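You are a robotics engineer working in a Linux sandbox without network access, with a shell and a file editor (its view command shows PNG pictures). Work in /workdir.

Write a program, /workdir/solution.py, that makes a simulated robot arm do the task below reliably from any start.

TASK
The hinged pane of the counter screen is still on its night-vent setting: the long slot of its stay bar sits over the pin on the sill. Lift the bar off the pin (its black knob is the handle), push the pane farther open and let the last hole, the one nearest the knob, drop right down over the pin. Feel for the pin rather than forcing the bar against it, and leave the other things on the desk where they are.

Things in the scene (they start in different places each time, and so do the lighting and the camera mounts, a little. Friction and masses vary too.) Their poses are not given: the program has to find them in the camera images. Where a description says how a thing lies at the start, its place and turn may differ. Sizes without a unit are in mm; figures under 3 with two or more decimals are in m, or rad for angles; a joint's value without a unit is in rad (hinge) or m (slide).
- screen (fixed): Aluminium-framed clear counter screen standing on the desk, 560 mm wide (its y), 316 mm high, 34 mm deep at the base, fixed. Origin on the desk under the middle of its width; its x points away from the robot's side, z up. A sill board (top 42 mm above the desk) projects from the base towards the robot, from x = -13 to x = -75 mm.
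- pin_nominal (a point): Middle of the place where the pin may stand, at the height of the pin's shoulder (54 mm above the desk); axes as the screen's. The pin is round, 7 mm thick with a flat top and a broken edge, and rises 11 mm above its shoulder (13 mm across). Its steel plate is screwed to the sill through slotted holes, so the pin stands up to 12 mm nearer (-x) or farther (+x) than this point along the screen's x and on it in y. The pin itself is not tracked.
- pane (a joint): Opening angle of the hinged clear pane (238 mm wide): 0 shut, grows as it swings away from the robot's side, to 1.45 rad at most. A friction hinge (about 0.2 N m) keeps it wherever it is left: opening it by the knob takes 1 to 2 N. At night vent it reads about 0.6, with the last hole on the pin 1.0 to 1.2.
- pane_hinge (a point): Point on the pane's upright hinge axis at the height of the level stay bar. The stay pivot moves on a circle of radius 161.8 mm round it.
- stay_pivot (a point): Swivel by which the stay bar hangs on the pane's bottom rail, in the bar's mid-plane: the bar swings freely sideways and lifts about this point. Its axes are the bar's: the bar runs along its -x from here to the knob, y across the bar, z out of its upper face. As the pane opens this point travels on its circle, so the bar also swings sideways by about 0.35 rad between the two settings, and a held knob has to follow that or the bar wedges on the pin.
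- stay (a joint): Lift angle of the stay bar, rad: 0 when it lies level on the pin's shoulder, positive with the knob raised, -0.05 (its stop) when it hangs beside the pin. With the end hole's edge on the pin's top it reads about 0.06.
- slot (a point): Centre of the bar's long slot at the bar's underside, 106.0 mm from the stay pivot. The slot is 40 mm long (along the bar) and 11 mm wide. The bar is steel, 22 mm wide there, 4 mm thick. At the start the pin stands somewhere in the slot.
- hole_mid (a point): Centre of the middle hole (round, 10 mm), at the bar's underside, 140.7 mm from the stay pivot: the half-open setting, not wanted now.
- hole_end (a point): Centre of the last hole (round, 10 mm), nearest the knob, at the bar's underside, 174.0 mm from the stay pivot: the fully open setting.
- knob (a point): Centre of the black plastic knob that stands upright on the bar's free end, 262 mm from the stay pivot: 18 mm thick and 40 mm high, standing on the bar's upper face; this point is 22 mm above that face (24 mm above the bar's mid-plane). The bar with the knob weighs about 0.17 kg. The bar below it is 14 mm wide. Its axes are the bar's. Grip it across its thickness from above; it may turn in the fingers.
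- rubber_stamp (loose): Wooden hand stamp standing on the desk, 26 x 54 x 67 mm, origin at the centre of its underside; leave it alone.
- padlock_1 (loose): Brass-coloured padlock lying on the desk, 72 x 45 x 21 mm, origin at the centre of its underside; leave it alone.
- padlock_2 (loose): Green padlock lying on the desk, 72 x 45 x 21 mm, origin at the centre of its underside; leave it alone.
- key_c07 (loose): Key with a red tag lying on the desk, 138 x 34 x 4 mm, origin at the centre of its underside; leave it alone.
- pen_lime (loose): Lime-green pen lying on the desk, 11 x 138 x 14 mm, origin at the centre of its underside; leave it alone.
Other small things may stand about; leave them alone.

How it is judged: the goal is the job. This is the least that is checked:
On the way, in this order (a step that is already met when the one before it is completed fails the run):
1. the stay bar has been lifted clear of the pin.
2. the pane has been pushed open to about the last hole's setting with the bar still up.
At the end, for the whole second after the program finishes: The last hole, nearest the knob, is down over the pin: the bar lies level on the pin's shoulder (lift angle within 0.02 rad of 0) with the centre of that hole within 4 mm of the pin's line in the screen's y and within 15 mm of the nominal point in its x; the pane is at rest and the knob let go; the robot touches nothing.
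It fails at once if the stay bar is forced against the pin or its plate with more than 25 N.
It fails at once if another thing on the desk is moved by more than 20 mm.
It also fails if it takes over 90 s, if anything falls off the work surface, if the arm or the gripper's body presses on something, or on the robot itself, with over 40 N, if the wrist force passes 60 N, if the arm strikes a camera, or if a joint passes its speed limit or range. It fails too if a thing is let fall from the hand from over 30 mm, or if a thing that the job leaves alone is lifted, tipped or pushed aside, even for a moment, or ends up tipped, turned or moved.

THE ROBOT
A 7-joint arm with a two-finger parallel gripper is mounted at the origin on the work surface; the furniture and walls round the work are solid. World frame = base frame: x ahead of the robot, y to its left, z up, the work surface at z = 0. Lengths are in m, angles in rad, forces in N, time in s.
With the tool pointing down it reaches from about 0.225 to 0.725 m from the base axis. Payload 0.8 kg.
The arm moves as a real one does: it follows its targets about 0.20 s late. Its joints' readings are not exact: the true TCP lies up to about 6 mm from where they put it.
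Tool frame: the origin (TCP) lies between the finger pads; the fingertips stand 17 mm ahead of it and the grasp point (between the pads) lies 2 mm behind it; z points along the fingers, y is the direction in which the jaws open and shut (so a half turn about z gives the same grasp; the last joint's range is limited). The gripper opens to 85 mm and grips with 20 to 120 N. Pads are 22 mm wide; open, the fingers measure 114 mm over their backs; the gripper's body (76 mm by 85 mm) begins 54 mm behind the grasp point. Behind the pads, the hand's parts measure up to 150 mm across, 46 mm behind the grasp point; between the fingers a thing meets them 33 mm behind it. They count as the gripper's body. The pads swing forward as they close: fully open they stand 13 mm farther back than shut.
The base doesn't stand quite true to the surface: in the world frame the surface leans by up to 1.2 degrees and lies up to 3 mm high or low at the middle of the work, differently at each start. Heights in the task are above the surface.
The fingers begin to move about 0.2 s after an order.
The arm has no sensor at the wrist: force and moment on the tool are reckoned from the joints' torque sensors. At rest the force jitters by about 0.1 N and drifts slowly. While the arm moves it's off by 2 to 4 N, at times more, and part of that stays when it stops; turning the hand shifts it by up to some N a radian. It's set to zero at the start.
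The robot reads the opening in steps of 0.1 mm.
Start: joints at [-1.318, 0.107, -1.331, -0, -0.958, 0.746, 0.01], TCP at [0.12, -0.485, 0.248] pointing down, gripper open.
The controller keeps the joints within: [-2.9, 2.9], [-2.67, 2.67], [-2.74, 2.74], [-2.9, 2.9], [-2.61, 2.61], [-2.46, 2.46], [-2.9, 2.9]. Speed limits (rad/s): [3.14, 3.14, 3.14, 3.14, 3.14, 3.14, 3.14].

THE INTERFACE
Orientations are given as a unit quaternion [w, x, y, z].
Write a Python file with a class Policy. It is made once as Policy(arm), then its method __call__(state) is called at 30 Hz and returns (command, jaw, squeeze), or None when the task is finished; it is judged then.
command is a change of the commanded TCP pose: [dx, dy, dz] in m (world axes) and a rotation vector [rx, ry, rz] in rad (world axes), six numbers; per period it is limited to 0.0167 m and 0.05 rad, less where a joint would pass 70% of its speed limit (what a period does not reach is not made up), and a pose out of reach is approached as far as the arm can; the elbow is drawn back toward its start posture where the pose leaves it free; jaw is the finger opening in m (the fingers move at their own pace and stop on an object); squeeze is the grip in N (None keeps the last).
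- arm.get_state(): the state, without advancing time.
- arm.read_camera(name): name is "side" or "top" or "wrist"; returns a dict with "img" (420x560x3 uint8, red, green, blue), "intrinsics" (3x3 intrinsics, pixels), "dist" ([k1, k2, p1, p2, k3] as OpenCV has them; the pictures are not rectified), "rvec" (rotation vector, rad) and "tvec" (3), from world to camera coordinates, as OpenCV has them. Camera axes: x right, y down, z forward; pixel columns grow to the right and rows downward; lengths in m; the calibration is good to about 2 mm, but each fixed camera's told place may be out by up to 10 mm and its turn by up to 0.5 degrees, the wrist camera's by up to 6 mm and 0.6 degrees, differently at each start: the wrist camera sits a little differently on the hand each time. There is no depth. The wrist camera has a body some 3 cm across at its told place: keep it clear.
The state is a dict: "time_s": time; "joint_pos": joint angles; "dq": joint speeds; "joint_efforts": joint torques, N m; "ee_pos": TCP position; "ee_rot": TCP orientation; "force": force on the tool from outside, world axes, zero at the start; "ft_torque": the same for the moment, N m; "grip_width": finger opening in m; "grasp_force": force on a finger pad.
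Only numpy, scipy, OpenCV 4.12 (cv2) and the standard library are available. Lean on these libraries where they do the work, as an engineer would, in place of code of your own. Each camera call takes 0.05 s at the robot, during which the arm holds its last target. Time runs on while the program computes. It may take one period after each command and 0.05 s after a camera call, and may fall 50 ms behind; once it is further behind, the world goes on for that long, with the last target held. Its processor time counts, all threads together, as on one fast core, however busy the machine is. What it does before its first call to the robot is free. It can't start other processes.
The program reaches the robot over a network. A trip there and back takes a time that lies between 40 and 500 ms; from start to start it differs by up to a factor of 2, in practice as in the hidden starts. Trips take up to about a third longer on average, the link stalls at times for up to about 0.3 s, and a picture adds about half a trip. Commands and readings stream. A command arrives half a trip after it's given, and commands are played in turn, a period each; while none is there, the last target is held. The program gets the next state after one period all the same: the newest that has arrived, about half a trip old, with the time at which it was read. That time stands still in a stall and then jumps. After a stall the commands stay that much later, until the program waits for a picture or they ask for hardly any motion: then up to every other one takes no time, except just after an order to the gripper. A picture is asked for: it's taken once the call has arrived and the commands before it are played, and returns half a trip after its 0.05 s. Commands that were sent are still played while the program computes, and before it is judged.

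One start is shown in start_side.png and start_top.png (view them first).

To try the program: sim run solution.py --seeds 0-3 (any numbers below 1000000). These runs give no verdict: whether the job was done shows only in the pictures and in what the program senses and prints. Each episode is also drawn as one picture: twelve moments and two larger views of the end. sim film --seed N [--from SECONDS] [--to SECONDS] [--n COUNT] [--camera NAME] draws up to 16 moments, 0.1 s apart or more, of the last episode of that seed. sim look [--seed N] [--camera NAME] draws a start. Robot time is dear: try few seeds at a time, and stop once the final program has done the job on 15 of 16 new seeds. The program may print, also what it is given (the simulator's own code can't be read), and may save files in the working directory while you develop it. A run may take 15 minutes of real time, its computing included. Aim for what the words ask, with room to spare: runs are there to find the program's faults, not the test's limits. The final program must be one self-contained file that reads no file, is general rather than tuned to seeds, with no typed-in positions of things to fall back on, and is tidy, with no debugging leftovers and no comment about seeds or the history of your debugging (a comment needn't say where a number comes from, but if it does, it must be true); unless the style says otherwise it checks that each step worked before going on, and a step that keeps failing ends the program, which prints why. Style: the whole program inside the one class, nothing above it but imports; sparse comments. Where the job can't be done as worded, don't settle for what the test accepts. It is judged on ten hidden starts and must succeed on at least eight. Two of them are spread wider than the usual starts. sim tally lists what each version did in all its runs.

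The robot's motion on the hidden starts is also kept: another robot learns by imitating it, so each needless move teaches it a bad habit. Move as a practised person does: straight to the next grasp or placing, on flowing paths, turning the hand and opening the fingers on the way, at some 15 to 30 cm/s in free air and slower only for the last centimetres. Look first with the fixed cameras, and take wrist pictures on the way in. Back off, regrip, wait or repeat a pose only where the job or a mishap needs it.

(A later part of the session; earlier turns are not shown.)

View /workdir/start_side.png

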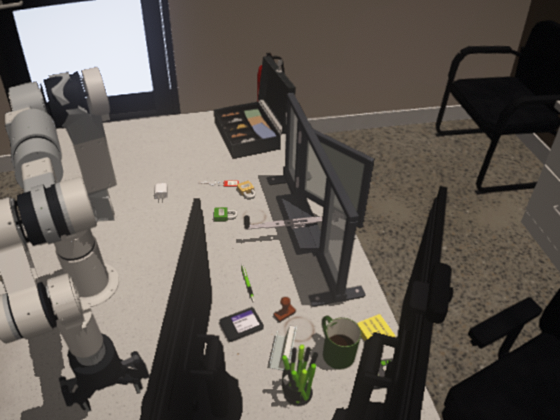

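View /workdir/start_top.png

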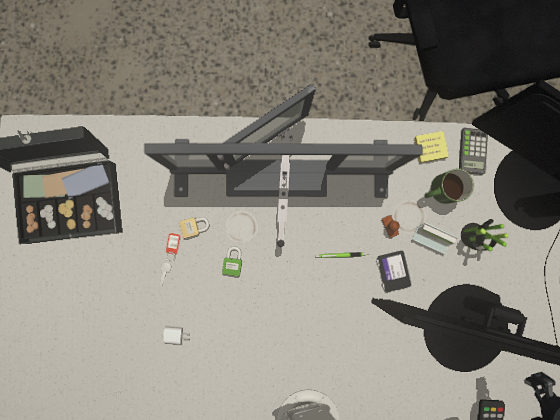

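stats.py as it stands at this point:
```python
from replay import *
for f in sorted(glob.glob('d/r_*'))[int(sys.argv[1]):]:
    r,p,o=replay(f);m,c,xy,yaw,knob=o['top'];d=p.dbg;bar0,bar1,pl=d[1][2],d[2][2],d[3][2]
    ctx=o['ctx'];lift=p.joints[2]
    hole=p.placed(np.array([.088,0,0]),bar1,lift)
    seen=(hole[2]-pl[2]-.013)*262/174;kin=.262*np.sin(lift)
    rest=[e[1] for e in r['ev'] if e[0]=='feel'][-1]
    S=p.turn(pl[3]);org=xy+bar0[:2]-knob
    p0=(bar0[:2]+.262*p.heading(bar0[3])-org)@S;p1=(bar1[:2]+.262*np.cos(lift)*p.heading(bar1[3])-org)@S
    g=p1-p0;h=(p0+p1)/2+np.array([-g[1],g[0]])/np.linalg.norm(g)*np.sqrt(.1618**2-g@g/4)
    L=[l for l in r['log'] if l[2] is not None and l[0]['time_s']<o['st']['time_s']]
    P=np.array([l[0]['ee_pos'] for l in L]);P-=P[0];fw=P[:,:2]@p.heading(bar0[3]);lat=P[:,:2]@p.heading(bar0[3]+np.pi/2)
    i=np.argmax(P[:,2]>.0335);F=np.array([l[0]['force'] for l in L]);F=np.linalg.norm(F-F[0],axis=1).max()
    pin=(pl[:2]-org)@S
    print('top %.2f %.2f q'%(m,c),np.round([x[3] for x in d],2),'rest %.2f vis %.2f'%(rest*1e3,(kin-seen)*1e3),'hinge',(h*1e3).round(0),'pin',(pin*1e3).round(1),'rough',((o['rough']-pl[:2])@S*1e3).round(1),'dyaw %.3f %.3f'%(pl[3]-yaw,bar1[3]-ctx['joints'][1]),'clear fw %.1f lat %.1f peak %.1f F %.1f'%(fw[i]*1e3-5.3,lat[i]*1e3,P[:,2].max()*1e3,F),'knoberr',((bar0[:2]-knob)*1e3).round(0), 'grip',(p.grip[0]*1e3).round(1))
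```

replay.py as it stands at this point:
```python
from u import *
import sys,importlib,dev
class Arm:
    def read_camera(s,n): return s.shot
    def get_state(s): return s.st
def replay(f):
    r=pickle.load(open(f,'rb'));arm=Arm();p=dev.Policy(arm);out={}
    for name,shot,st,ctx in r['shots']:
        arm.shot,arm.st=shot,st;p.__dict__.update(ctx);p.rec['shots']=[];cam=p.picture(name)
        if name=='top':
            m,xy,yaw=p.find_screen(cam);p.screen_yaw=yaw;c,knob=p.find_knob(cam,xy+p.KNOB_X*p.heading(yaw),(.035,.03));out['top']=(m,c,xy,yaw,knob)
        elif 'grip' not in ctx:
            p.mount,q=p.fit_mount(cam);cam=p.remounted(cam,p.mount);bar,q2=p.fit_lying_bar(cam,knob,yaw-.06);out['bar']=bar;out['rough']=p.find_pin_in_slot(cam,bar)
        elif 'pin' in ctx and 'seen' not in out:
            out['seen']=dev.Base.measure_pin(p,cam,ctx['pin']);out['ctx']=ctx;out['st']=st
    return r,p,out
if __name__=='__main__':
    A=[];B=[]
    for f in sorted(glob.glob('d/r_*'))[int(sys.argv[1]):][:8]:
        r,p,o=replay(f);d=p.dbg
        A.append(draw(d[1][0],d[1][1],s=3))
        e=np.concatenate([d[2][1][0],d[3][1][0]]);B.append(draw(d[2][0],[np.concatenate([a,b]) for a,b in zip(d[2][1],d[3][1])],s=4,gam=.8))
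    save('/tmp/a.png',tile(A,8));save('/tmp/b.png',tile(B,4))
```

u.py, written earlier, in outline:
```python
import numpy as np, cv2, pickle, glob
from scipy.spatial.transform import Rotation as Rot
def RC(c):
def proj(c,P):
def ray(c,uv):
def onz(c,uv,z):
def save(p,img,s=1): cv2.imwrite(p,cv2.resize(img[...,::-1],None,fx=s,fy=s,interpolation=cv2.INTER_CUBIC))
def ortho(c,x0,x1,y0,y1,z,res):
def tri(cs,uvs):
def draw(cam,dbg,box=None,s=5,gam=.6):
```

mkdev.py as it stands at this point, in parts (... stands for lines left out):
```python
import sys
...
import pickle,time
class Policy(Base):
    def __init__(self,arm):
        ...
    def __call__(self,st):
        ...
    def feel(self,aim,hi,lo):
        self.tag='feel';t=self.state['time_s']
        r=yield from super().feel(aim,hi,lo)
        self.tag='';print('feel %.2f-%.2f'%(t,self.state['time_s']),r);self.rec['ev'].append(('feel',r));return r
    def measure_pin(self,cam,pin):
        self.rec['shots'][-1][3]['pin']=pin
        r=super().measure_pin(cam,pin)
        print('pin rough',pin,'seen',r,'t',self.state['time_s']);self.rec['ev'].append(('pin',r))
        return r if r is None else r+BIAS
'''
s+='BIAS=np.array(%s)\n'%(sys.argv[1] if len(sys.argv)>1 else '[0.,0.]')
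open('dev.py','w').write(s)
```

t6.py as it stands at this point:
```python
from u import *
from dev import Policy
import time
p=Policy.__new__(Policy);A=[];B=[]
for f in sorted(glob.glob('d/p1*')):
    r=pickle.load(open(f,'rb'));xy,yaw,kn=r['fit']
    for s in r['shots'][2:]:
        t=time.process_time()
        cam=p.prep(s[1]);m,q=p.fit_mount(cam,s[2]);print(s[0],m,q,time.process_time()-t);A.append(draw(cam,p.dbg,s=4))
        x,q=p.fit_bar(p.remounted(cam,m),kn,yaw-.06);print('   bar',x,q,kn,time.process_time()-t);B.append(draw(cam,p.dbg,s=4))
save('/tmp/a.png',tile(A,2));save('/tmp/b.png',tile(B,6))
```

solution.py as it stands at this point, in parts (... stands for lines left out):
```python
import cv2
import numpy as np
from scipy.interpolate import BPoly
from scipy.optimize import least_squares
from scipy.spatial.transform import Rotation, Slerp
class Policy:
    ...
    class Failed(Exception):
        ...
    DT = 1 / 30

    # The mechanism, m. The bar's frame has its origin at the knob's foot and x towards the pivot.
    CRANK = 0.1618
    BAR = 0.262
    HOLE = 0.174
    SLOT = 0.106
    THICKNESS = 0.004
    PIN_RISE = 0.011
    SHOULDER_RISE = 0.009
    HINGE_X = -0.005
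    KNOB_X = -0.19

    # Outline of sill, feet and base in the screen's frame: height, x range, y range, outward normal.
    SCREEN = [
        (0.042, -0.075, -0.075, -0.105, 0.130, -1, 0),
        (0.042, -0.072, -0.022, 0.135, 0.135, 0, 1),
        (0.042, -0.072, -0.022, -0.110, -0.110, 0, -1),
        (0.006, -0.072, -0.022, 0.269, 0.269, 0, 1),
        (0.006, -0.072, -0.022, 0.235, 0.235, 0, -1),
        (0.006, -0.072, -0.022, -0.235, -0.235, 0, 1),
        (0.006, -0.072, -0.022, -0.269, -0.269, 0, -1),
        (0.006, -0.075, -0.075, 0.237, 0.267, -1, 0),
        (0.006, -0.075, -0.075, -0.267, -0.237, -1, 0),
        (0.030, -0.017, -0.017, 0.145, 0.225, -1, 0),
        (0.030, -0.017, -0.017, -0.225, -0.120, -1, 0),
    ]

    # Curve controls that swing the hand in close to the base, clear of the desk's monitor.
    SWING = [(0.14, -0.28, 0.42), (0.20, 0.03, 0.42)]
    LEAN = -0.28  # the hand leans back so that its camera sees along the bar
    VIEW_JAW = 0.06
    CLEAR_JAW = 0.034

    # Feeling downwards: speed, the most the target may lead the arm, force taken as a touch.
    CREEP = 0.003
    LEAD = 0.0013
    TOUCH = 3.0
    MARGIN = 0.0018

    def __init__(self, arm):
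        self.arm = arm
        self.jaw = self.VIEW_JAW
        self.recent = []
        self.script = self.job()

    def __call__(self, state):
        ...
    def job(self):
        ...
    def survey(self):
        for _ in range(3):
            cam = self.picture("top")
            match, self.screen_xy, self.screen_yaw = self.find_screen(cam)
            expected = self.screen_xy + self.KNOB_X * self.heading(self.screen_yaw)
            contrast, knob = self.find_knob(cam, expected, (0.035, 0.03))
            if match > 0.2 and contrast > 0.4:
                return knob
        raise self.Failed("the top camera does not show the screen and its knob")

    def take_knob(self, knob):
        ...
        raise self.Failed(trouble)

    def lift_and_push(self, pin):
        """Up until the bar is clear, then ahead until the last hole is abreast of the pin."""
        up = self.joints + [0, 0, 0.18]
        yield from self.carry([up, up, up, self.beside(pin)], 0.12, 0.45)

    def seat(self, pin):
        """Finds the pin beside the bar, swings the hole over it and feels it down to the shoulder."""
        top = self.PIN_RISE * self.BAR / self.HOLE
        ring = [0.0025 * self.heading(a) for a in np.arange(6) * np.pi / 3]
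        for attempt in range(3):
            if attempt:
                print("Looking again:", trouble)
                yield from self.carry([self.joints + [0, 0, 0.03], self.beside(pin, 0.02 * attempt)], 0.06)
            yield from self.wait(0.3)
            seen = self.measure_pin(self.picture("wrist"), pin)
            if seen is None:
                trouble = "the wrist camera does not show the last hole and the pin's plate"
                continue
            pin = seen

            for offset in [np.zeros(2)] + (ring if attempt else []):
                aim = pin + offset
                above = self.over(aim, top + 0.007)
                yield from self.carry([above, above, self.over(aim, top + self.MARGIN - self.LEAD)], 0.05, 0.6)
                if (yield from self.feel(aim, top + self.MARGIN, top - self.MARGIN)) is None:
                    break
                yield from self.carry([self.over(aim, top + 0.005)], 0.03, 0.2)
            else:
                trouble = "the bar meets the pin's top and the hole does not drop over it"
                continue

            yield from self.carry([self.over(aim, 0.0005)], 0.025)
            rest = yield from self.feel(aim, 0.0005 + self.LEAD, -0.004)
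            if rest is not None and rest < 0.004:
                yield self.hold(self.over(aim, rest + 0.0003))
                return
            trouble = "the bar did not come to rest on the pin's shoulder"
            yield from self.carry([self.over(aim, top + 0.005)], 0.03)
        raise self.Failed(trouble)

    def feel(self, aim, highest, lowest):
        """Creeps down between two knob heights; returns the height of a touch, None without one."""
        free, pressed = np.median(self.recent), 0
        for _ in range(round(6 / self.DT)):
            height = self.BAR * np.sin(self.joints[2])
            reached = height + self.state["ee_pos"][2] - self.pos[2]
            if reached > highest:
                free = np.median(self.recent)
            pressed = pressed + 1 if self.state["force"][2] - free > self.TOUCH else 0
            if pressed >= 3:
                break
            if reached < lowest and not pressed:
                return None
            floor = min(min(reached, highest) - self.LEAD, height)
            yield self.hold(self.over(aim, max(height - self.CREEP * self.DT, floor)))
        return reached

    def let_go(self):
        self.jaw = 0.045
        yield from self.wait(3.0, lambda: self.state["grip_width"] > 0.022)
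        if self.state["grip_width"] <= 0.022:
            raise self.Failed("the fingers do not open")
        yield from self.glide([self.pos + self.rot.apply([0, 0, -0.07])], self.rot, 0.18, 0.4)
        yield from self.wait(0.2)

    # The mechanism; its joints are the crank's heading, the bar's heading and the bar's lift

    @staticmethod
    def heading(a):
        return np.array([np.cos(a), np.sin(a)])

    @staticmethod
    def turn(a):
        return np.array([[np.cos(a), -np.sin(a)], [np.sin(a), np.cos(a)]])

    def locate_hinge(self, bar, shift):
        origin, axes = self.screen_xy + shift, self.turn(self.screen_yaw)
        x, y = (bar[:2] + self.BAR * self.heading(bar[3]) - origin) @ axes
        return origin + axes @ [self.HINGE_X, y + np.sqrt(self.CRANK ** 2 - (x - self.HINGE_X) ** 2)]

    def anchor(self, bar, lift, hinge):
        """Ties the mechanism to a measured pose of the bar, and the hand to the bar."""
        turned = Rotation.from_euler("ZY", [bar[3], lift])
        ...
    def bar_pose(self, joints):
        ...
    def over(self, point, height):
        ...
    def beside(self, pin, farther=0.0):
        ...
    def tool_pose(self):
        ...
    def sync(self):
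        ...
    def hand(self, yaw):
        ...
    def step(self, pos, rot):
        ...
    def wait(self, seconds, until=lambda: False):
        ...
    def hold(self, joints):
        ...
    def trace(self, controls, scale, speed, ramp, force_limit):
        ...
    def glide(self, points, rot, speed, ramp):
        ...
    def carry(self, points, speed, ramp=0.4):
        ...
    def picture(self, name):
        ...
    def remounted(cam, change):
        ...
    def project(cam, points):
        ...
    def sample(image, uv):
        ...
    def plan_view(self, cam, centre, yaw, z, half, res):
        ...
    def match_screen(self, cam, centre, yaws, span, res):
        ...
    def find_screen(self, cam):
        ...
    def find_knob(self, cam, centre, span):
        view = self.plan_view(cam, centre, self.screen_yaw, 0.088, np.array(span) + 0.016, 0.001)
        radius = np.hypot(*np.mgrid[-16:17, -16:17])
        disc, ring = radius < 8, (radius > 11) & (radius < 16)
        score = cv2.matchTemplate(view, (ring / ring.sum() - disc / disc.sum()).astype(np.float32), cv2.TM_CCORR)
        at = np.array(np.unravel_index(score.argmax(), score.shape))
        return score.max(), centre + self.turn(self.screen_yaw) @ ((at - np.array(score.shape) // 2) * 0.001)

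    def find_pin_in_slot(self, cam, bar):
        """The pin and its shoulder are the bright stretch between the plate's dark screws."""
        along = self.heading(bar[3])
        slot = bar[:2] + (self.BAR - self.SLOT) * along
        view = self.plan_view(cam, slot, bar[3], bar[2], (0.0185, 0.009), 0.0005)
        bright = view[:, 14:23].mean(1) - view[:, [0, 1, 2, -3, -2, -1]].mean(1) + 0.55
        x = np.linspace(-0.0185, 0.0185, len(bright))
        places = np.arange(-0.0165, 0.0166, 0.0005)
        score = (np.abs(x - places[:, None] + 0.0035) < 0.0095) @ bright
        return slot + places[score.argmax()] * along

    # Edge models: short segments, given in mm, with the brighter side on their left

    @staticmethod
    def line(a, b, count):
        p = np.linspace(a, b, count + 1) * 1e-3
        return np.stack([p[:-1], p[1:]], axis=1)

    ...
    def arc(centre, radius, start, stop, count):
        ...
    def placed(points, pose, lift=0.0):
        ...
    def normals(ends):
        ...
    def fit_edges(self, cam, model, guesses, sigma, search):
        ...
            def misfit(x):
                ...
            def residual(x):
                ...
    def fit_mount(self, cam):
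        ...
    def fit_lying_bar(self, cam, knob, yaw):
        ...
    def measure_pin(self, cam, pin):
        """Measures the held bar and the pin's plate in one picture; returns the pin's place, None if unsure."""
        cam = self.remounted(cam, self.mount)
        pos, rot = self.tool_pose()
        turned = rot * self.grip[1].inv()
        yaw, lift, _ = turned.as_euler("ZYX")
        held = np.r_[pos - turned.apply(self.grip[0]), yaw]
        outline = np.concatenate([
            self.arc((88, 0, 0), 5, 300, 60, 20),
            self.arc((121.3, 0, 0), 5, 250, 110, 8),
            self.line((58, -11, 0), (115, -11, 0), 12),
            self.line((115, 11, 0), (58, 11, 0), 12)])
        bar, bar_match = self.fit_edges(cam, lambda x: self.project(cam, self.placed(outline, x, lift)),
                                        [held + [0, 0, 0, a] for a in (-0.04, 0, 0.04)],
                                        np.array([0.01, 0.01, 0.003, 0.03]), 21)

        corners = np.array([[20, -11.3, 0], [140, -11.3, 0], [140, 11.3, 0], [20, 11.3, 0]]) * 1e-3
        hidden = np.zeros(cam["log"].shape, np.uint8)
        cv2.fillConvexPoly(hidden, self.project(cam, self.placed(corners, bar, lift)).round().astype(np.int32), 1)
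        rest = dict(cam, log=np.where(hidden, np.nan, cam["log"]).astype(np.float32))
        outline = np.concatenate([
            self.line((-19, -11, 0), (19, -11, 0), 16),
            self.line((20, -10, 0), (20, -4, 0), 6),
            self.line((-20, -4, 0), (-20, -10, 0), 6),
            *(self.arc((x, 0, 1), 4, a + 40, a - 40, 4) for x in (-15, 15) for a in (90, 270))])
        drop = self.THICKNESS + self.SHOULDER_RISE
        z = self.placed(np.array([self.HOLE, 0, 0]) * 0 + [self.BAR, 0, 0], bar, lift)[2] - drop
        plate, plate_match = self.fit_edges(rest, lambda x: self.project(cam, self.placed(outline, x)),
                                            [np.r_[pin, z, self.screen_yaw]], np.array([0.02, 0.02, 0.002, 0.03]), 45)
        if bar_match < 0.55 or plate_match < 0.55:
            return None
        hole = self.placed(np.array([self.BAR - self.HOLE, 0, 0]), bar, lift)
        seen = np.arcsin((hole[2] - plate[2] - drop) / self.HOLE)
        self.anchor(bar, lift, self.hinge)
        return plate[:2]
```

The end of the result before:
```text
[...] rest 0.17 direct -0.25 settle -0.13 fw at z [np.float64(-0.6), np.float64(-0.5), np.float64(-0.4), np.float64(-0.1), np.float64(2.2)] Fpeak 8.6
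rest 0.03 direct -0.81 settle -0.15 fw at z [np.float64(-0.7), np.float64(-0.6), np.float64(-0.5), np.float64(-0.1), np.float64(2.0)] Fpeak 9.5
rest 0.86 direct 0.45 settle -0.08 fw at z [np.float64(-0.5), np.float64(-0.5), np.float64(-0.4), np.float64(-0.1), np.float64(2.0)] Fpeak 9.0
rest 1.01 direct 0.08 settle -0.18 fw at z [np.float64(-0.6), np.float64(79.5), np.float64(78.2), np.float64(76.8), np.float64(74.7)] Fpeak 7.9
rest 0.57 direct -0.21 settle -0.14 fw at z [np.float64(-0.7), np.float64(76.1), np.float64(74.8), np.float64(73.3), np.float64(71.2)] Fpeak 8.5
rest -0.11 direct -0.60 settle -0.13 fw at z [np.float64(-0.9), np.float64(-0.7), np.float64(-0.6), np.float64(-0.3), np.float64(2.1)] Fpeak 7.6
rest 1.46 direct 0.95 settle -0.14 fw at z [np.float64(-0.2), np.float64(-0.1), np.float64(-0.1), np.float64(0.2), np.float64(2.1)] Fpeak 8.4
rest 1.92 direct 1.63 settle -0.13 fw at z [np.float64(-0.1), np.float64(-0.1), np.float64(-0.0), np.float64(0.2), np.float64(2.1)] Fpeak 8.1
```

```bash
cd /workdir; python3 - <<'E'
s=open('solution.py').read()
def rep(a,b):
    global s
    assert s.count(a)==1,a
    s=s.replace(a,b)
rep("HINGE_X = -0.005","HINGE_X = 0.0")
rep("up = self.joints + [0, 0, 0.18]","up = self.joints + [0, 0, 0.2]")
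rep("top + self.MARGIN, top - self.MARGIN)","top + self.MARGIN, top - 0.0028)")
rep("self.pos + self.rot.apply([0, 0, -0.07])","self.pos + [0, 0, 0.065]")
rep("""        yaw, lift, _ = turned.as_euler("ZYX")
        held = np.r_[pos - turned.apply(self.grip[0]), yaw]
""","""        held = np.r_[pos - turned.apply(self.grip[0]), turned.as_euler("ZYX")[0]]
        lift = np.arcsin((held[2] - self.hinge[2]) / self.BAR)
""")
rep("""        drop = self.THICKNESS + self.SHOULDER_RISE
        z = self.placed(np.array([self.HOLE, 0, 0]) * 0 + [self.BAR, 0, 0], bar, lift)[2] - drop
""","""        z = bar[2] - self.BAR * np.sin(lift) - self.PLATE_DROP
""")
rep("    SHOULDER_RISE = 0.009\n","    PLATE_DROP = 0.015\n")
rep("""        hole = self.placed(np.array([self.BAR - self.HOLE, 0, 0]), bar, lift)
        seen = np.arcsin((hole[2] - plate[2] - drop) / self.HOLE)
""","")
open('solution.py','w').write(s)
s=open('mkdev.py').read()
s=s.replace("    def measure_pin(self,cam,pin):","""    def let_go(self):
        if SNAP:
            yield from self.wait(0.3)
            self.picture('wrist')
        yield from super().let_go()
    def measure_pin(self,cam,pin):""").replace("open('dev.py'","s+='SNAP=%s\\n'%(sys.argv[2] if len(sys.argv)>2 else 'False')\nopen('dev.py'")
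open('mkdev.py','w').write(s)
E
python3 mkdev.py '[0.,0.]' True; sim run dev.py --seeds 13-18 | grep -v -E "drawn|fit"; python3 stats.py 8
cat > seated.py <<'E'
from replay import *
A=[]
for f in sorted(glob.glob('d/r_*'))[int(sys.argv[1]):]:
    r,p,o=replay(f);name,shot,st,ctx=r['shots'][-1];p.arm.shot,p.arm.st=shot,st;p.__dict__.update(ctx);cam=p.remounted(p.picture('wrist'),p.mount)
    pos,rot=p.tool_pose();T=rot*p.grip[1].inv();held=np.r_[pos-T.apply(p.grip[0]),T.as_euler('ZYX')[0]]
    outl=np.concatenate([p.arc((121.3,0,0),5,250,110,8),p.line((58,-11,0),(115,-11,0),12),p.line((115,11,0),(58,11,0),12)])
    bar,q=p.fit_edges(cam,lambda x:p.project(cam,p.placed(outl,x)),[held],np.array([.01,.01,.0005,.03]),6);print((bar-held)*1e3,q)
    g=np.exp(cam['log']);c=p.project(cam,p.placed(np.array([.088,0,0]),bar)).astype(int);x0,y0=c-24
    im=cv2.resize(g[y0:y0+48,x0:x0+48],None,fx=10,fy=10,interpolation=cv2.INTER_CUBIC);im=cv2.cvtColor(np.clip(255*im/im.max(),0,255).astype('u1'),cv2.COLOR_GRAY2RGB)
    for z,rad,col in((0,5,(0,255,0)),(5.5,3.5,(255,0,0)),(7,.3,(255,0,0))):
        uv=p.project(cam,p.placed(p.arc((88,0,z),rad,0,360,40)[:,0],bar));cv2.polylines(im,[((uv-[x0,y0]+.5)*10).astype('i4')],True,col,1,cv2.LINE_AA)
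    A.append(im)
save('/tmp/a.png',tile(A,3))
E
python3 seated.py 8
```

View /tmp/a.png

```text
seed 13: ran (18.68 s, 0.15 s of it while the program computed)
  peaks (forces smoothed over 0.04 s; joint_speed as a share of its limit): {'wrist_N': 9.1, 'joint_speed': 0.45}
  printed:
    pin rough [0.5868598 0.0892592] seen [0.58517489 0.0902791 ] t 9.25
    feel 10.62-12.41 None
    feel 13.29-14.66 -0.0006779084449385908
    Done: the last hole is down over the pin.
seed 14: ran (17.57 s, 0.13 s of it while the program computed)
  peaks (forces smoothed over 0.04 s; joint_speed as a share of its limit): {'wrist_N': 7.43, 'joint_speed': 0.45}
  printed:
    pin rough [0.57853011 0.11158675] seen [0.57829228 0.11184325] t 9.125
    feel 10.56-12.36 None
    feel 13.26-13.69 0.001383545607231848
    Done: the last hole is down over the pin.
seed 15: ran (18.04 s, 0.13 s of it while the program computed)
  peaks (forces smoothed over 0.04 s; joint_speed as a share of its limit): {'wrist_N': 8.95, 'joint_speed': 0.47}
  printed:
    pin rough [0.58024228 0.10230176] seen [0.58109149 0.1019638 ] t 9.125
    feel 10.56-12.22 None
    feel 13.12-14.22 -3.74911904492542e-05
    Done: the last hole is down over the pin.
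seed 16: ran (18.69 s, 0.13 s of it while the program computed)
  peaks (forces smoothed over 0.04 s; joint_speed as a share of its limit): {'wrist_N': 9.34, 'joint_speed': 0.44}
  printed:
    pin rough [0.59321393 0.03531021] seen [0.59401707 0.03460465] t 9.4333
    feel 10.94-12.93 None
    feel 13.84-14.57 0.0005494605544721504
    Done: the last hole is down over the pin.
seed 17: ran (19.22 s, 0.13 s of it while the program computed)
  peaks (forces smoothed over 0.04 s; joint_speed as a share of its limit): {'wrist_N': 8.4, 'joint_speed': 0.48}
  printed:
    pin rough [0.57279467 0.10959992] seen [0.57430438 0.10945963] t 9.5833
    feel 11.08-13.02 None
    feel 13.88-15.05 0.0001344294095934756
    Done: the last hole is down over the pin.
seed 18: ran (20.02 s, 0.19 s of it while the program computed)
  peaks (forces smoothed over 0.04 s; joint_speed as a share of its limit): {'wrist_N': 9.8, 'joint_speed': 0.49}
  printed:
    pin rough [0.56917427 0.15174069] seen [0.56854952 0.15287134] t 10.35
    feel 11.79-14.12 None
    feel 14.99-15.55 0.0016981181797959127
    Done: the last hole is down over the pin.
6 run
top 0.41 1.03 q [0.95 0.98 0.83 0.98] rest 1.38 vis -38.55 hinge [ -1. 132.] pin [-33.   -6.4] rough [ 0.2 -0.3] dyaw -0.004 -0.001 clear fw 0.5 lat -1.5 peak 41.6 F 5.9 knoberr [ 5. -5.] grip [ 2.2  0.1 23.1]
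top 0.37 0.68 q [0.95 0.97 0.87 0.93] rest -0.68 vis -44.74 hinge [ -0. 133.] pin [-46.3  -5.3] rough [ 1.7 -0.9] dyaw 0.008 0.000 clear fw 0.0 lat -1.1 peak 40.7 F 3.5 knoberr [-5. -3.] grip [ 2.4 -0.2 22.2]
top 0.38 0.62 q [1.   1.   0.9  0.91] rest -0.04 vis -45.29 hinge [  5. 132.] pin [-31.9  -9. ] rough [-0.9  0.3] dyaw 0.007 -0.011 clear fw 0.2 lat -1.0 peak 41.8 F 4.1 knoberr [ 2. -1.] grip [ 1.5 -0.2 21.6]
top 0.39 1.15 q [1.   0.97 0.9  0.95] rest 0.55 vis -42.92 hinge [ -0. 136.] pin [-33.2  -2.9] rough [-0.8  0.7] dyaw 0.008 -0.000 clear fw 1.0 lat -0.8 peak 41.7 F 4.1 knoberr [10. 10.] grip [ 2.6  0.2 22. ]
top 0.37 0.76 q [1.   0.93 0.77 0.95] rest 0.13 vis -41.48 hinge [  3. 133.] pin [-31.5  -6.2] rough [-1.5  0.1] dyaw 0.009 -0.010 clear fw 0.9 lat -2.0 peak 41.9 F 4.9 knoberr [12. -2.] grip [ 1.8 -0.4 23.2]
top 0.45 1.17 q [0.95 0.93 0.88 0.93] rest 1.70 vis -39.78 hinge [  1. 133.] pin [-23.   -5.7] rough [ 0.7 -1.1] dyaw 0.010 -0.008 clear fw 0.3 lat -1.3 peak 42.4 F 4.3 knoberr [-2. -1.] grip [ 2.4 -1.2 20.4]
[-0.0351 -0.1056  0.5175 -0.7642] 0.9375
[ 0.1976 -0.0428  0.4539  4.3001] 0.90625
[-0.0802  0.1765  0.5841  0.4069] 0.9375
[-0.0744  0.0837  0.5104 -0.9664] 0.84375
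[ 0.0281 -0.0612  0.5955  2.6185] 0.71875
[ 0.2399  0.5621  0.0235 -1.5687] 0.84375
```

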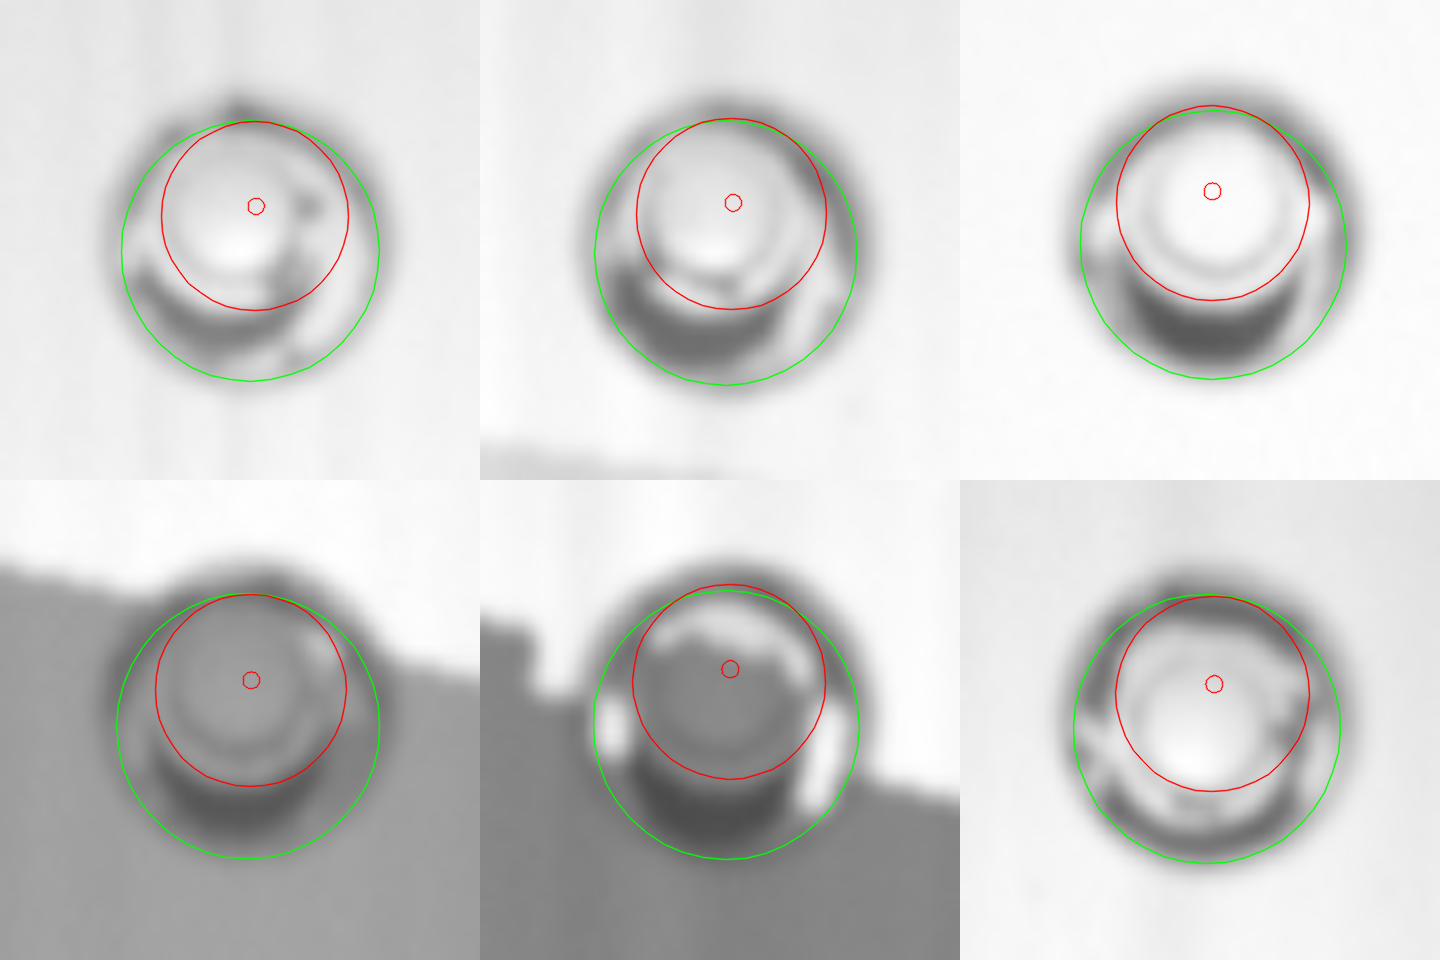

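```bash
cd /workdir; python3 - <<'E'
s=open('solution.py').read()
def rep(a,b):
    global s
    assert s.count(a)==1,a
    s=s.replace(a,b)
rep("""            self.line((-19, -11, 0), (19, -11, 0), 16),
            self.line((20, -10, 0), (20, -4, 0), 6),
            self.line((-20, -4, 0), (-20, -10, 0), 6),
            *(self.arc((x, 0, 1), 4, a + 40, a - 40, 4) for x in (-15, 15) for a in (90, 270))])""",
"""            self.line((-19, -10.8, 0), (19, -10.8, 0), 16),
            self.line((19.7, -10, 0), (19.7, -4, 0), 6),
            self.line((-19.7, -4, 0), (-19.7, -10, 0), 6),
            *(self.arc((x, 0, 1), 4, a + 40, a - 40, 4) for x in (-14.8, 14.8) for a in (90, 270))])""")
rep("PLATE_DROP = 0.015","PLATE_DROP = 0.013")
open('solution.py','w').write(s)
E
python3 mkdev.py; python3 -c "
from replay import *
for f in sorted(glob.glob('d/r_*')):
    r,p,o=replay(f);old=[e[1] for e in r['ev'] if e[0]=='pin'][0];b,pl=p.dbg[2][2],p.dbg[3][2]
    print(((o['seen']-old)@p.turn(b[3])*1e3).round(2),'drop %.1f'%((p.dbg[1][2][2]-pl[2])*1e3),p.dbg[3][3])
"
python3 mkdev.py '[0.,0.0022]'; sim run dev.py --seeds 19 | grep -v -E "drawn|fit"
python3 mkdev.py '[0.0005,-0.0036]'; sim run dev.py --seeds 20 | grep -v -E "drawn|fit"
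python3 mkdev.py '[0.0024,0.]'; sim run dev.py --seeds 21 | grep -v -E "drawn|fit"
```

```text
[-0.41  0.34] drop 11.3 0.9318181818181818
[-0.36  0.25] drop 12.1 0.9090909090909091
[-0.38  0.22] drop 10.5 0.9318181818181818
[-0.44  0.36] drop 10.7 0.9318181818181818
[-0.47  0.35] drop 12.1 0.8863636363636364
[-0.33  0.28] drop 12.2 0.9772727272727273
[-0.36  0.31] drop 10.4 1.0
[-0.41  0.31] drop 9.8 0.9545454545454546
[-0.37  0.38] drop 10.8 0.9772727272727273
[-0.37  0.38] drop 11.5 0.9545454545454546
[-0.43  0.33] drop 11.8 0.9318181818181818
[-0.35  0.34] drop 11.6 0.9545454545454546
[-0.52  0.35] drop 11.5 0.9772727272727273
[-0.37  0.38] drop 9.2 0.9318181818181818
seed 19: ran (24.25 s, 0.12 s of it while the program computed)
  peaks (forces smoothed over 0.04 s; joint_speed as a share of its limit): {'wrist_N': 10.85, 'joint_speed': 0.47}
  printed:
    pin rough [0.60051044 0.15423785] seen [0.59919003 0.1543114 ] t 9.65
    feel 11.01-12.88 0.014423418211767958
    Looking again: the bar meets the pin's top and the hole does not drop over it
    pin rough [0.59919003 0.1565114 ] seen [0.59917368 0.1542023 ] t 15.3083
    feel 16.82-18.93 None
    feel 19.79-20.95 0.0006101253533565276
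    Done: the last hole is down over the pin.
1 run
seed 20: ran (30.97 s, 0.19 s of it while the program computed)
  peaks (forces smoothed over 0.04 s; joint_speed as a share of its limit): {'wrist_N': 11.22, 'joint_speed': 0.43}
  printed:
    pin rough [0.595089   0.05486676] seen [0.59368026 0.05574281] t 10.075
    feel 11.53-14.38 0.014934767383409916
    Looking again: the bar meets the pin's top and the hole does not drop over it
    pin rough [0.59418026 0.05214281] seen [0.59377298 0.05566822] t 17.0083
    feel 18.51-20.60 0.014991136974531388
    feel 21.88-22.55 0.017283554352954297
    feel 23.69-25.90 None
    feel 26.81-27.39 0.0013039825580611064
    Done: the last hole is down over the pin.
1 run
seed 21: ran (17.46 s, 0.13 s of it while the program computed)
  peaks (forces smoothed over 0.04 s; joint_speed as a share of its limit): {'wrist_N': 10.74, 'joint_speed': 0.46}
  printed:
    pin rough [0.58923829 0.06875553] seen [0.58104038 0.07139188] t 9.3167
    feel 10.55-12.33 None
    feel 13.24-14.27 -0.0006299593452263608
    Done: the last hole is down over the pin.
1 run
```

```bash
cd /workdir; python3 mkdev.py; cat > slot.py <<'E'
from replay import *
A=[]
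for f in sorted(glob.glob('d/r_*')):
    r,p,o=replay(f);cam=p.dbg[1][0];bar=o['bar'];al=p.heading(bar[3]);slot=bar[:2]+.156*al
    g=np.exp(p.plan_view(cam,slot,bar[3],bar[2],(.025,.014),.000125))[::-1,::-1];im=cv2.cvtColor((255*g/g.max()).astype('u1'),cv2.COLOR_GRAY2RGB)
    for q,col in((o['seen'],(0,255,0)),(o['rough'],(255,0,0))):
        y=int(200-(q-slot)@al/.000125);cv2.line(im,(0,y),(50,y),col,2)
    print('%.1f %.1f'%((o['seen']-slot)@al*1e3,(o['rough']-o['seen'])@al*1e3),p.project(cam,np.r_[slot+.02*al,bar[2]]))
    A.append(im)
save('/tmp/a.png',tile(A,9))
E
python3 slot.py
```

View /tmp/a.png

```text
-8.7 0.7 [275.0195  19.7938]
8.4 -0.9 [258.6545  26.256 ]
-8.4 0.4 [254.9045  34.4297]
10.2 0.8 [265.5649  18.5077]
7.3 0.2 [291.5036  31.9559]
-0.5 0.0 [264.5149  32.9731]
-13.6 0.6 [258.8042  16.2026]
-8.6 1.1 [269.9562  17.1935]
1.8 0.7 [284.6373  21.4397]
-15.7 2.2 [274.5721  38.2919]
0.9 -0.4 [268.176   19.8201]
5.0 -0.5 [261.157   21.1811]
4.4 -0.9 [277.5719   4.4731]
9.8 1.2 [273.5054  32.0544]
-4.8 1.3 [287.2332  28.6336]
-5.4 1.4 [249.6554  15.273 ]
-2.5 8.5 [280.6593  22.0943]
```

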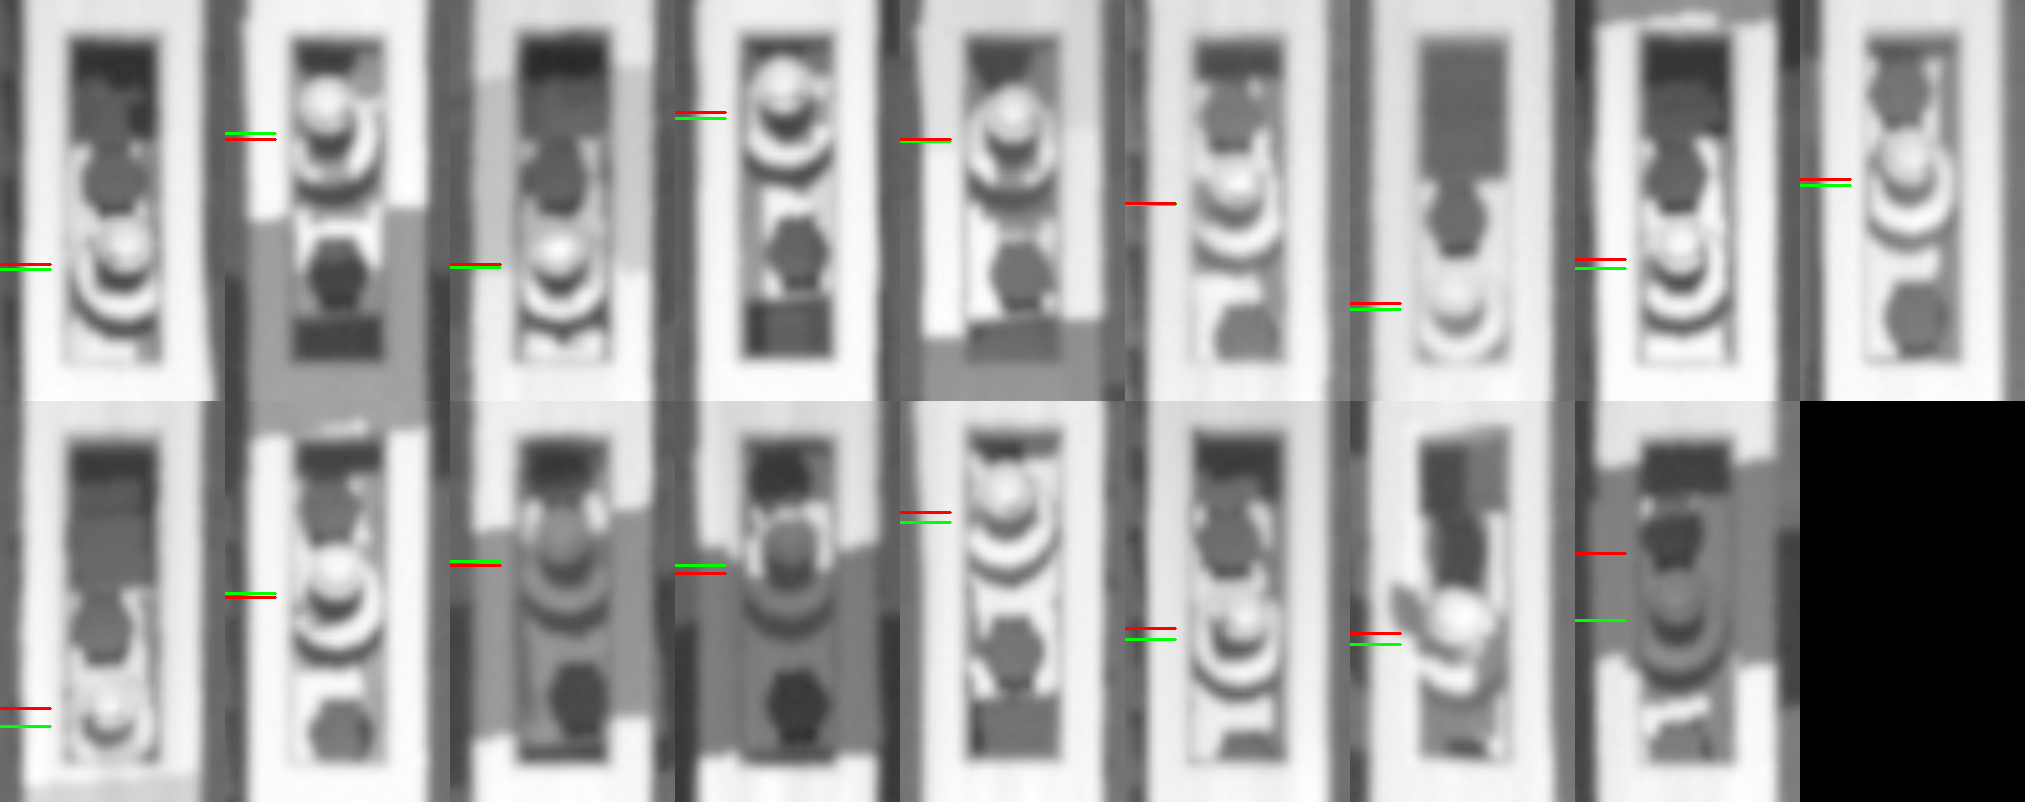

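```bash
cd /workdir; cat > slot2.py <<'E'
from replay import *
D=[]
for f in sorted(glob.glob('d/r_*')):
    r,p,o=replay(f);cam=p.dbg[1][0];bar=o['bar'];al=p.heading(bar[3]);slot=bar[:2]+.156*al
    v=p.plan_view(cam,slot,bar[3],bar[2],(.019,.009),.0005);D.append((v,(o['seen']-slot)@al*1e3))
x=np.linspace(-19,19,77)[1:-1];t=np.arange(-28,26,.5);G=[]
for v,s in D:
    pr=v[:,15:22].mean(1);G.append(np.interp(t+s,x,np.clip(pr[2:]-pr[:-2],-.2,.2),np.nan,np.nan))
print(dict(zip(t.tolist(),np.nanmean(G,0).round(2).tolist())))
pickle.dump(D,open('d/slots.pkl','wb'))
E
python3 slot2.py
```

```text
{-28.0: -0.08, -27.5: -0.02, -27.0: -0.0, -26.5: -0.01, -26.0: 0.01, -25.5: 0.0, -25.0: -0.01, -24.5: 0.0, -24.0: 0.04, -23.5: 0.1, -23.0: 0.13, -22.5: 0.05, -22.0: -0.04, -21.5: -0.11, -21.0: -0.12, -20.5: -0.08, -20.0: -0.01, -19.5: 0.02, -19.0: 0.0, -18.5: -0.02, -18.0: -0.02, -17.5: -0.02, -17.0: 0.01, -16.5: 0.02, -16.0: 0.03, -15.5: 0.03, -15.0: 0.03, -14.5: 0.05, -14.0: 0.09, -13.5: 0.13, -13.0: 0.15, -12.5: 0.19, -12.0: 0.16, -11.5: 0.1, -11.0: 0.03, -10.5: -0.04, -10.0: -0.1, -9.5: -0.15, -9.0: -0.18, -8.5: -0.19, -8.0: -0.15, -7.5: -0.03, -7.0: 0.12, -6.5: 0.18, -6.0: 0.2, -5.5: 0.17, -5.0: 0.1, -4.5: -0.01, -4.0: -0.11, -3.5: -0.17, -3.0: -0.19, -2.5: -0.2, -2.0: -0.14, -1.5: -0.02, -1.0: 0.1, -0.5: 0.17, 0.0: 0.19, 0.5: 0.17, 1.0: 0.13, 1.5: 0.1, 2.0: 0.08, 2.5: 0.06, 3.0: 0.03, 3.5: 0.01, 4.0: -0.01, 4.5: -0.03, 5.0: -0.04, 5.5: -0.08, 6.0: -0.13, 6.5: -0.17, 7.0: -0.2, 7.5: -0.17, 8.0: -0.11, 8.5: -0.06, 9.0: -0.02, 9.5: -0.01, 10.0: -0.01, 10.5: -0.03, 11.0: -0.02, 11.5: -0.02, 12.0: 0.0, 12.5: 0.03, 13.0: 0.04, 13.5: 0.04, 14.0: 0.01, 14.5: -0.02, 15.0: -0.04, 15.5: -0.05, 16.0: -0.05, 16.5: -0.05, 17.0: -0.04, 17.5: -0.01, 18.0: -0.02, 18.5: -0.01, 19.0: -0.0, 19.5: -0.03, 20.0: -0.04, 20.5: -0.02, 21.0: -0.03, 21.5: -0.03, 22.0: -0.04, 22.5: -0.05, 23.0: -0.07, 23.5: -0.09, 24.0: -0.11, 24.5: -0.1, 25.0: -0.07, 25.5: -0.04}
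```

```bash
cd /workdir; python3 - <<'E'
import numpy as np,pickle
D=pickle.load(open('d/slots.pkl','rb'))
x=np.linspace(-18.5,18.5,75);places=np.arange(-16.5,16.6,.5)
for v,s in D:
    pr=v[:,15:22].mean(1);g=np.clip(pr[2:]-pr[:-2],-.2,.2)
    sc=sum(sg*np.interp(places+o,x,g,0,0) for o,sg in ((-12.5,1),(-9,-1),(-6,1),(-3,-1),(0,1),(7,-1)))
    b=v[1:-1,14:23].mean(1)-v[1:-1,[0,1,2,-3,-2,-1]].mean(1)+.55
    s2=(np.abs(x-places[:,None]+3.5)<9.5)@b/38
    out=[]
    for S in (sc,sc+s2):
        e=places[S.argmax()]-s;out+=[e,S.max()-S[np.abs(places-s)>3].max()]
    print('%.1f'%s,np.round(out,2))
E
```

```text
-8.7 [-0.3   0.52  0.7   0.65]
8.4 [-0.35  0.65 -0.35  0.83]
-8.4 [-0.58  0.53 -0.08  0.57]
10.2 [-0.15  0.75  0.85  0.8 ]
7.3 [-0.33  0.78  0.17  0.85]
-0.5 [0.04 0.79 0.04 0.92]
-13.6 [-0.37  0.27 -0.37  0.33]
-8.6 [0.12 0.56 0.12 0.62]
1.8 [0.17 0.68 0.67 0.84]
-15.7 [0.18 0.23 0.18 0.23]
0.9 [-0.91  0.72  0.09  0.9 ]
5.0 [ 0.04  0.79 -0.46  1.  ]
4.4 [0.06 0.57 0.06 0.77]
9.8 [0.74 0.75 1.24 0.85]
-4.8 [0.81 0.61 0.81 0.75]
-5.4 [0.44 0.61 0.44 0.76]
-2.5 [-0.53  0.65 -0.03  0.81]
```

```bash
cd /workdir; python3 -c "
from u import *
for f in sorted(glob.glob('d/r_*')):
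    r=pickle.load(open(f,'rb'));o=[]
    for n,c,st,ctx in r['shots'][1:3]:
        Rt=Rot.from_quat(st['ee_rot'],scalar_first=True);o+=[(Rt.inv().apply(RC(c)[1]-st['ee_pos'])*1e3-[80,-2.9,-126.1]).round(2),((st['ee_pos']-ctx['pos'])*1e3).round(1)]
    T=np.array([l[0]['time_s'] for l in r['log']]);print(*o,'stalls',(np.diff(T)==0).sum())
"
```

```text
[-0.24  0.44 -0.88] [ 0.4 -5.3  9.8] [-0.09  0.14  0.11] [-0.4  0.1 -0.4] stalls 1
[-0.03  0.06 -0.79] [ 0.9 -5.3 10.3] [-0.36  0.17  0.46] [-0.6 -0.  -0.5] stalls 0
[-0.11  0.33 -0.57] [ 0.6 -5.5 10. ] [-0.13  0.1   0.15] [-0.3 -0.1 -0.3] stalls 9
[-1.19  1.04 -0.42] [-0.3 -1.9  5.3] [-0.35  0.18  0.48] [-0.7 -0.1 -0.6] stalls 6
[-0.27 -0.11 -0.5 ] [-0.3 -1.7  4.9] [-0.31  0.17  0.46] [-0.7 -0.2 -0.5] stalls 1
[-0.31  0.11 -0.53] [ 0.8 -5.2 10.3] [-0.13  0.16  0.18] [-0.4 -0.1 -0.4] stalls 0
[-0.04  0.4  -0.58] [ 0.8 -5.   6.2] [-0.13  0.17  0.15] [-0.3 -0.5 -0.4] stalls 0
[-0.12  0.39 -0.56] [ 0.6 -5.1  6. ] [-0.14  0.15  0.2 ] [-0.2 -0.2 -0.3] stalls 0
[-0.18  0.05 -0.51] [ 0.7 -4.8  6.3] [-0.1   0.09  0.16] [-0.4 -0.2 -0.4] stalls 0
[-0.24  0.09 -0.43] [ 0.8 -5.2 10.4] [ 0.11  0.04 -0.2 ] [-0.  -0.2 -0.1] stalls 0
[-0.13  0.26 -0.37] [-0.3 -1.7  5.1] [-0.07  0.17  0.15] [-0.4 -0.1 -0.4] stalls 0
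[-0.06  0.08 -0.67] [ 0.8 -5.2 10.5] [-0.12  0.09  0.16] [-0.4  0.1 -0.4] stalls 0
[-0.03  0.24 -0.62] [ 0.8 -5.4 10.4] [-0.09  0.1   0.15] [-0.4 -0.3 -0.4] stalls 3
[-0.93  1.39 -0.4 ] [ 0.4 -5.2  6.1] [-0.28  0.11  0.35] [-0.6  0.  -0.5] stalls 6
[-0.13  0.36 -0.42] [-0.2 -1.8  5.1] [-0.09  0.09  0.15] [-0.4  0.  -0.3] stalls 0
[-0.23  0.07 -0.68] [ 0.4 -5.   5.6] [-0.14  0.1   0.14] [-0.4  0.  -0.4] stalls 0
[-0.41  0.17 -0.2 ] [-0.3 -1.7  4.9] [-0.14  0.09  0.19] [-0.4 -0.1 -0.4] stalls 0
```

```bash
cd /workdir; python3 - <<'E'
s=open('solution.py').read()
def rep(a,b):
    global s
    assert s.count(a)==1,a
    s=s.replace(a,b)
a=s.index("    def find_pin_in_slot");b=s.index("    # Edge models")
s=s[:a]+'''    def find_pin_in_slot(self, cam, bar):
        """Along the slot, screws, shoulder and pin make a run of steps in brightness."""
        along = self.heading(bar[3])
        slot = bar[:2] + (self.BAR - self.SLOT) * along
        profile = self.plan_view(cam, slot, bar[3], bar[2], (0.019, 0.0015), 0.0005).mean(1)
        steps = np.clip(profile[2:] - profile[:-2], -0.2, 0.2)
        mm, places = np.linspace(-18.5, 18.5, len(steps)), np.arange(-16.5, 16.6, 0.5)
        score = sum(sign * np.interp(places + offset, mm, steps, 0, 0)
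                    for offset, sign in ((-12.5, 1), (-9, -1), (-6, 1), (-3, -1), (0, 1), (7, -1)))
        return slot + places[score.argmax()] * 1e-3 * along

'''+s[b:]
a=s.index("    def seat(self");b=s.index("    # The mechanism; its joints")
s=s[:a]+'''    def seat(self, pin):
        """Finds the pin beside the bar, swings the hole over it and feels it down to the shoulder."""
        ring = [0.0025 * self.heading(a) for a in np.arange(6) * np.pi / 3]
        for attempt in range(3):
            if attempt:
                yield from self.carry([self.joints + [0, 0, 0.03], self.beside(pin, 0.02 * attempt)], 0.06)
            yield from self.wait(0.3)
            seen = self.measure_pin(self.picture("wrist"), pin)
            if seen is None:
                trouble = "the wrist camera does not show the last hole and the pin's plate"
            else:
                pin = seen
                aim = yield from self.enter([pin] + [pin + offset for offset in ring if attempt])
                if aim is None:
                    trouble = "the bar meets the pin's top and the hole does not drop over it"
                elif (yield from self.set_down(aim)):
                    return
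                else:
                    trouble = "the bar does not come to rest on the pin's shoulder"
            print("Not seated:", trouble)
        raise self.Failed(trouble)

    def enter(self, aims):
        """Tries each aim until the bar sinks past the pin's top untouched; returns that aim, or None."""
        for aim in aims:
            above = self.over(aim, self.ON_PIN + 0.007)
            yield from self.carry([above, above, self.over(aim, self.ON_PIN + 0.0007)], 0.05, 0.6)
            if (yield from self.feel(aim, self.ON_PIN - 0.0026, 0.0013)) is None:
                return aim
            yield from self.carry([self.over(aim, self.ON_PIN + 0.005)], 0.03, 0.2)
        return None

    def set_down(self, aim):
        yield from self.carry([self.over(aim, 0.0008)], 0.025)
        rest = yield from self.feel(aim, -0.004, 0.001)
        if rest is not None and rest < 0.004:
            yield self.hold(self.over(aim, rest + 0.0003))
            return True
        yield from self.carry([self.over(aim, self.ON_PIN + 0.005)], 0.03)
        return False

    def feel(self, aim, lowest, lead):
        """Creeps down; returns the knob's height at a touch, or None on reaching the lowest without one.

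        The target never gets more than the lead below the arm's last reading,
        which bounds the force however late the readings are.
        """
        height = self.BAR * np.sin(self.joints[2])
        highest, free, pressed = height + lead, np.median(self.recent), 0
        for _ in range(round(10 / self.DT)):
            reached = height + self.state["ee_pos"][2] - self.pos[2]
            if reached > highest and not pressed:
                free = np.median(self.recent)
            pressed = pressed + 1 if self.state["force"][2] - free > self.TOUCH else 0
            if pressed >= 3:
                return reached
            if not pressed:
                if reached < lowest:
                    return None
                height = np.clip(reached - lead, height - self.CREEP * self.DT, height)
            yield self.hold(self.over(aim, height))
        raise self.Failed("the arm neither sinks nor feels a touch")

    def let_go(self):
        self.jaw = 0.045
        yield from self.wait(3.0, lambda: self.state["grip_width"] > 0.022)
        if self.state["grip_width"] <= 0.022:
            raise self.Failed("the fingers do not open")
        yield from self.glide([self.pos + [0, 0, 0.065]], self.rot, 0.18, 0.4)

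'''+s[b:]
rep('''    # Feeling downwards: speed, the most the target may lead the arm, force taken as a touch.
    CREEP = 0.003
    LEAD = 0.0013
    TOUCH = 3.0
    MARGIN = 0.0018
''','''    CREEP = 0.003
    TOUCH = 2.5
''')
rep("    PIN_RISE = 0.011\n","    ON_PIN = 0.011 * BAR / HOLE  # knob height with the last hole's edge on the pin's top\n")
rep("    HINGE_X = 0.0\n","")
rep("[self.HINGE_X, y + np.sqrt(self.CRANK ** 2 - (x - self.HINGE_X) ** 2)]","[0, y + np.sqrt(self.CRANK ** 2 - x ** 2)]")
rep("    def locate_hinge(self, bar, shift):\n",'''    def locate_hinge(self, bar, shift):
        """The hinge stands in the screen's plane, a crank's length from the pivot."""
''')
rep("expected, (0.035, 0.03))","expected, (0.02, 0.022))")
rep("contrast > 0.4","contrast > 0.3")
open('solution.py','w').write(s)
s=open('mkdev.py').read()
s=s.replace("    def let_go(self):","""    n=[0,0,0]
    def fit_lying_bar(self,*a):
        x,q=super().fit_lying_bar(*a);self.n[0]+=1
        if FAULT and self.n[0]==1: q=0
        if FAULT and self.n[0]==2: x=x+[0,0,0.045,0]
        return x,q
    def let_go(self):""").replace("        return r if r is None","        self.n[1]+=1\n        if FAULT and self.n[1]==1: return None\n        return r if r is None").replace("open('dev.py'","s+='FAULT=%s\\n'%(len(sys.argv)>3)\nopen('dev.py'")
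open('mkdev.py','w').write(s)
E
sed -i 's/(.035,.03)/(.02,.022)/' replay.py
python3 mkdev.py; python3 slot.py | cut -c1-12 | tr '\n' ';'; python3 mkdev.py '[0.,0.003]' False x; sim run dev.py --seeds 22 | grep -v -E "fit"; python3 mkdev.py;  sim run dev.py --seeds 23-24 | grep -v -E "fit|drawn"
```

```text
-8.7 -0.3 [2;8.4 -0.4 [25;-8.4 -0.6 [2;10.2 -0.2 [2;7.3 -0.3 [29;-0.5 0.0 [26;-13.6 -0.4 [;-8.6 0.1 [26;1.8 0.2 [284;-15.7 0.2 [2;0.9 -0.9 [26;5.0 0.0 [261;4.4 0.1 [277;9.8 0.7 [273;-4.8 0.8 [28;-5.4 0.4 [24;-2.5 -0.5 [2;seed 22: ran (25.87 s, 0.13 s of it while the program computed)
  peaks (forces smoothed over 0.04 s; joint_speed as a share of its limit): {'wrist_N': 11.61, 'joint_speed': 0.43}
  printed:
    Looking again: the wrist camera does not show the fingers and the bar clearly
    Trying again: the fingers did not close on the knob
    pin rough [0.6101542  0.05318757] seen [0.6100981  0.05282367] t 16.2167
    Not seated: the wrist camera does not show the last hole and the pin's plate
    pin rough [0.6101542  0.05318757] seen [0.61015885 0.05284871] t 17.55
    feel 18.98-20.72 None
    feel 21.58-22.92 -0.0001928112652677949
    Done: the last hole is down over the pin.
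seed 22 drawn, picture: /workdir/pics/film_29_22.png
1 run
seed 23: ran (17.98 s, 0.14 s of it while the program computed)
  peaks (forces smoothed over 0.04 s; joint_speed as a share of its limit): {'wrist_N': 6.89, 'joint_speed': 0.45}
  printed:
    pin rough [0.58438952 0.08768658] seen [0.58448053 0.08916519] t 9.65
    feel 11.08-13.24 None
    feel 14.12-14.82 0.0010326016604701171
    Done: the last hole is down over the pin.
seed 24: ran (16.77 s, 0.12 s of it while the program computed)
  peaks (forces smoothed over 0.04 s; joint_speed as a share of its limit): {'wrist_N': 7.43, 'joint_speed': 0.46}
  printed:
    pin rough [0.59078784 0.07081624] seen [0.59115628 0.07015077] t 8.9333
    feel 10.40-12.06 None
    feel 12.97-13.85 0.0005671241132617355
    Done: the last hole is down over the pin.
2 run
```

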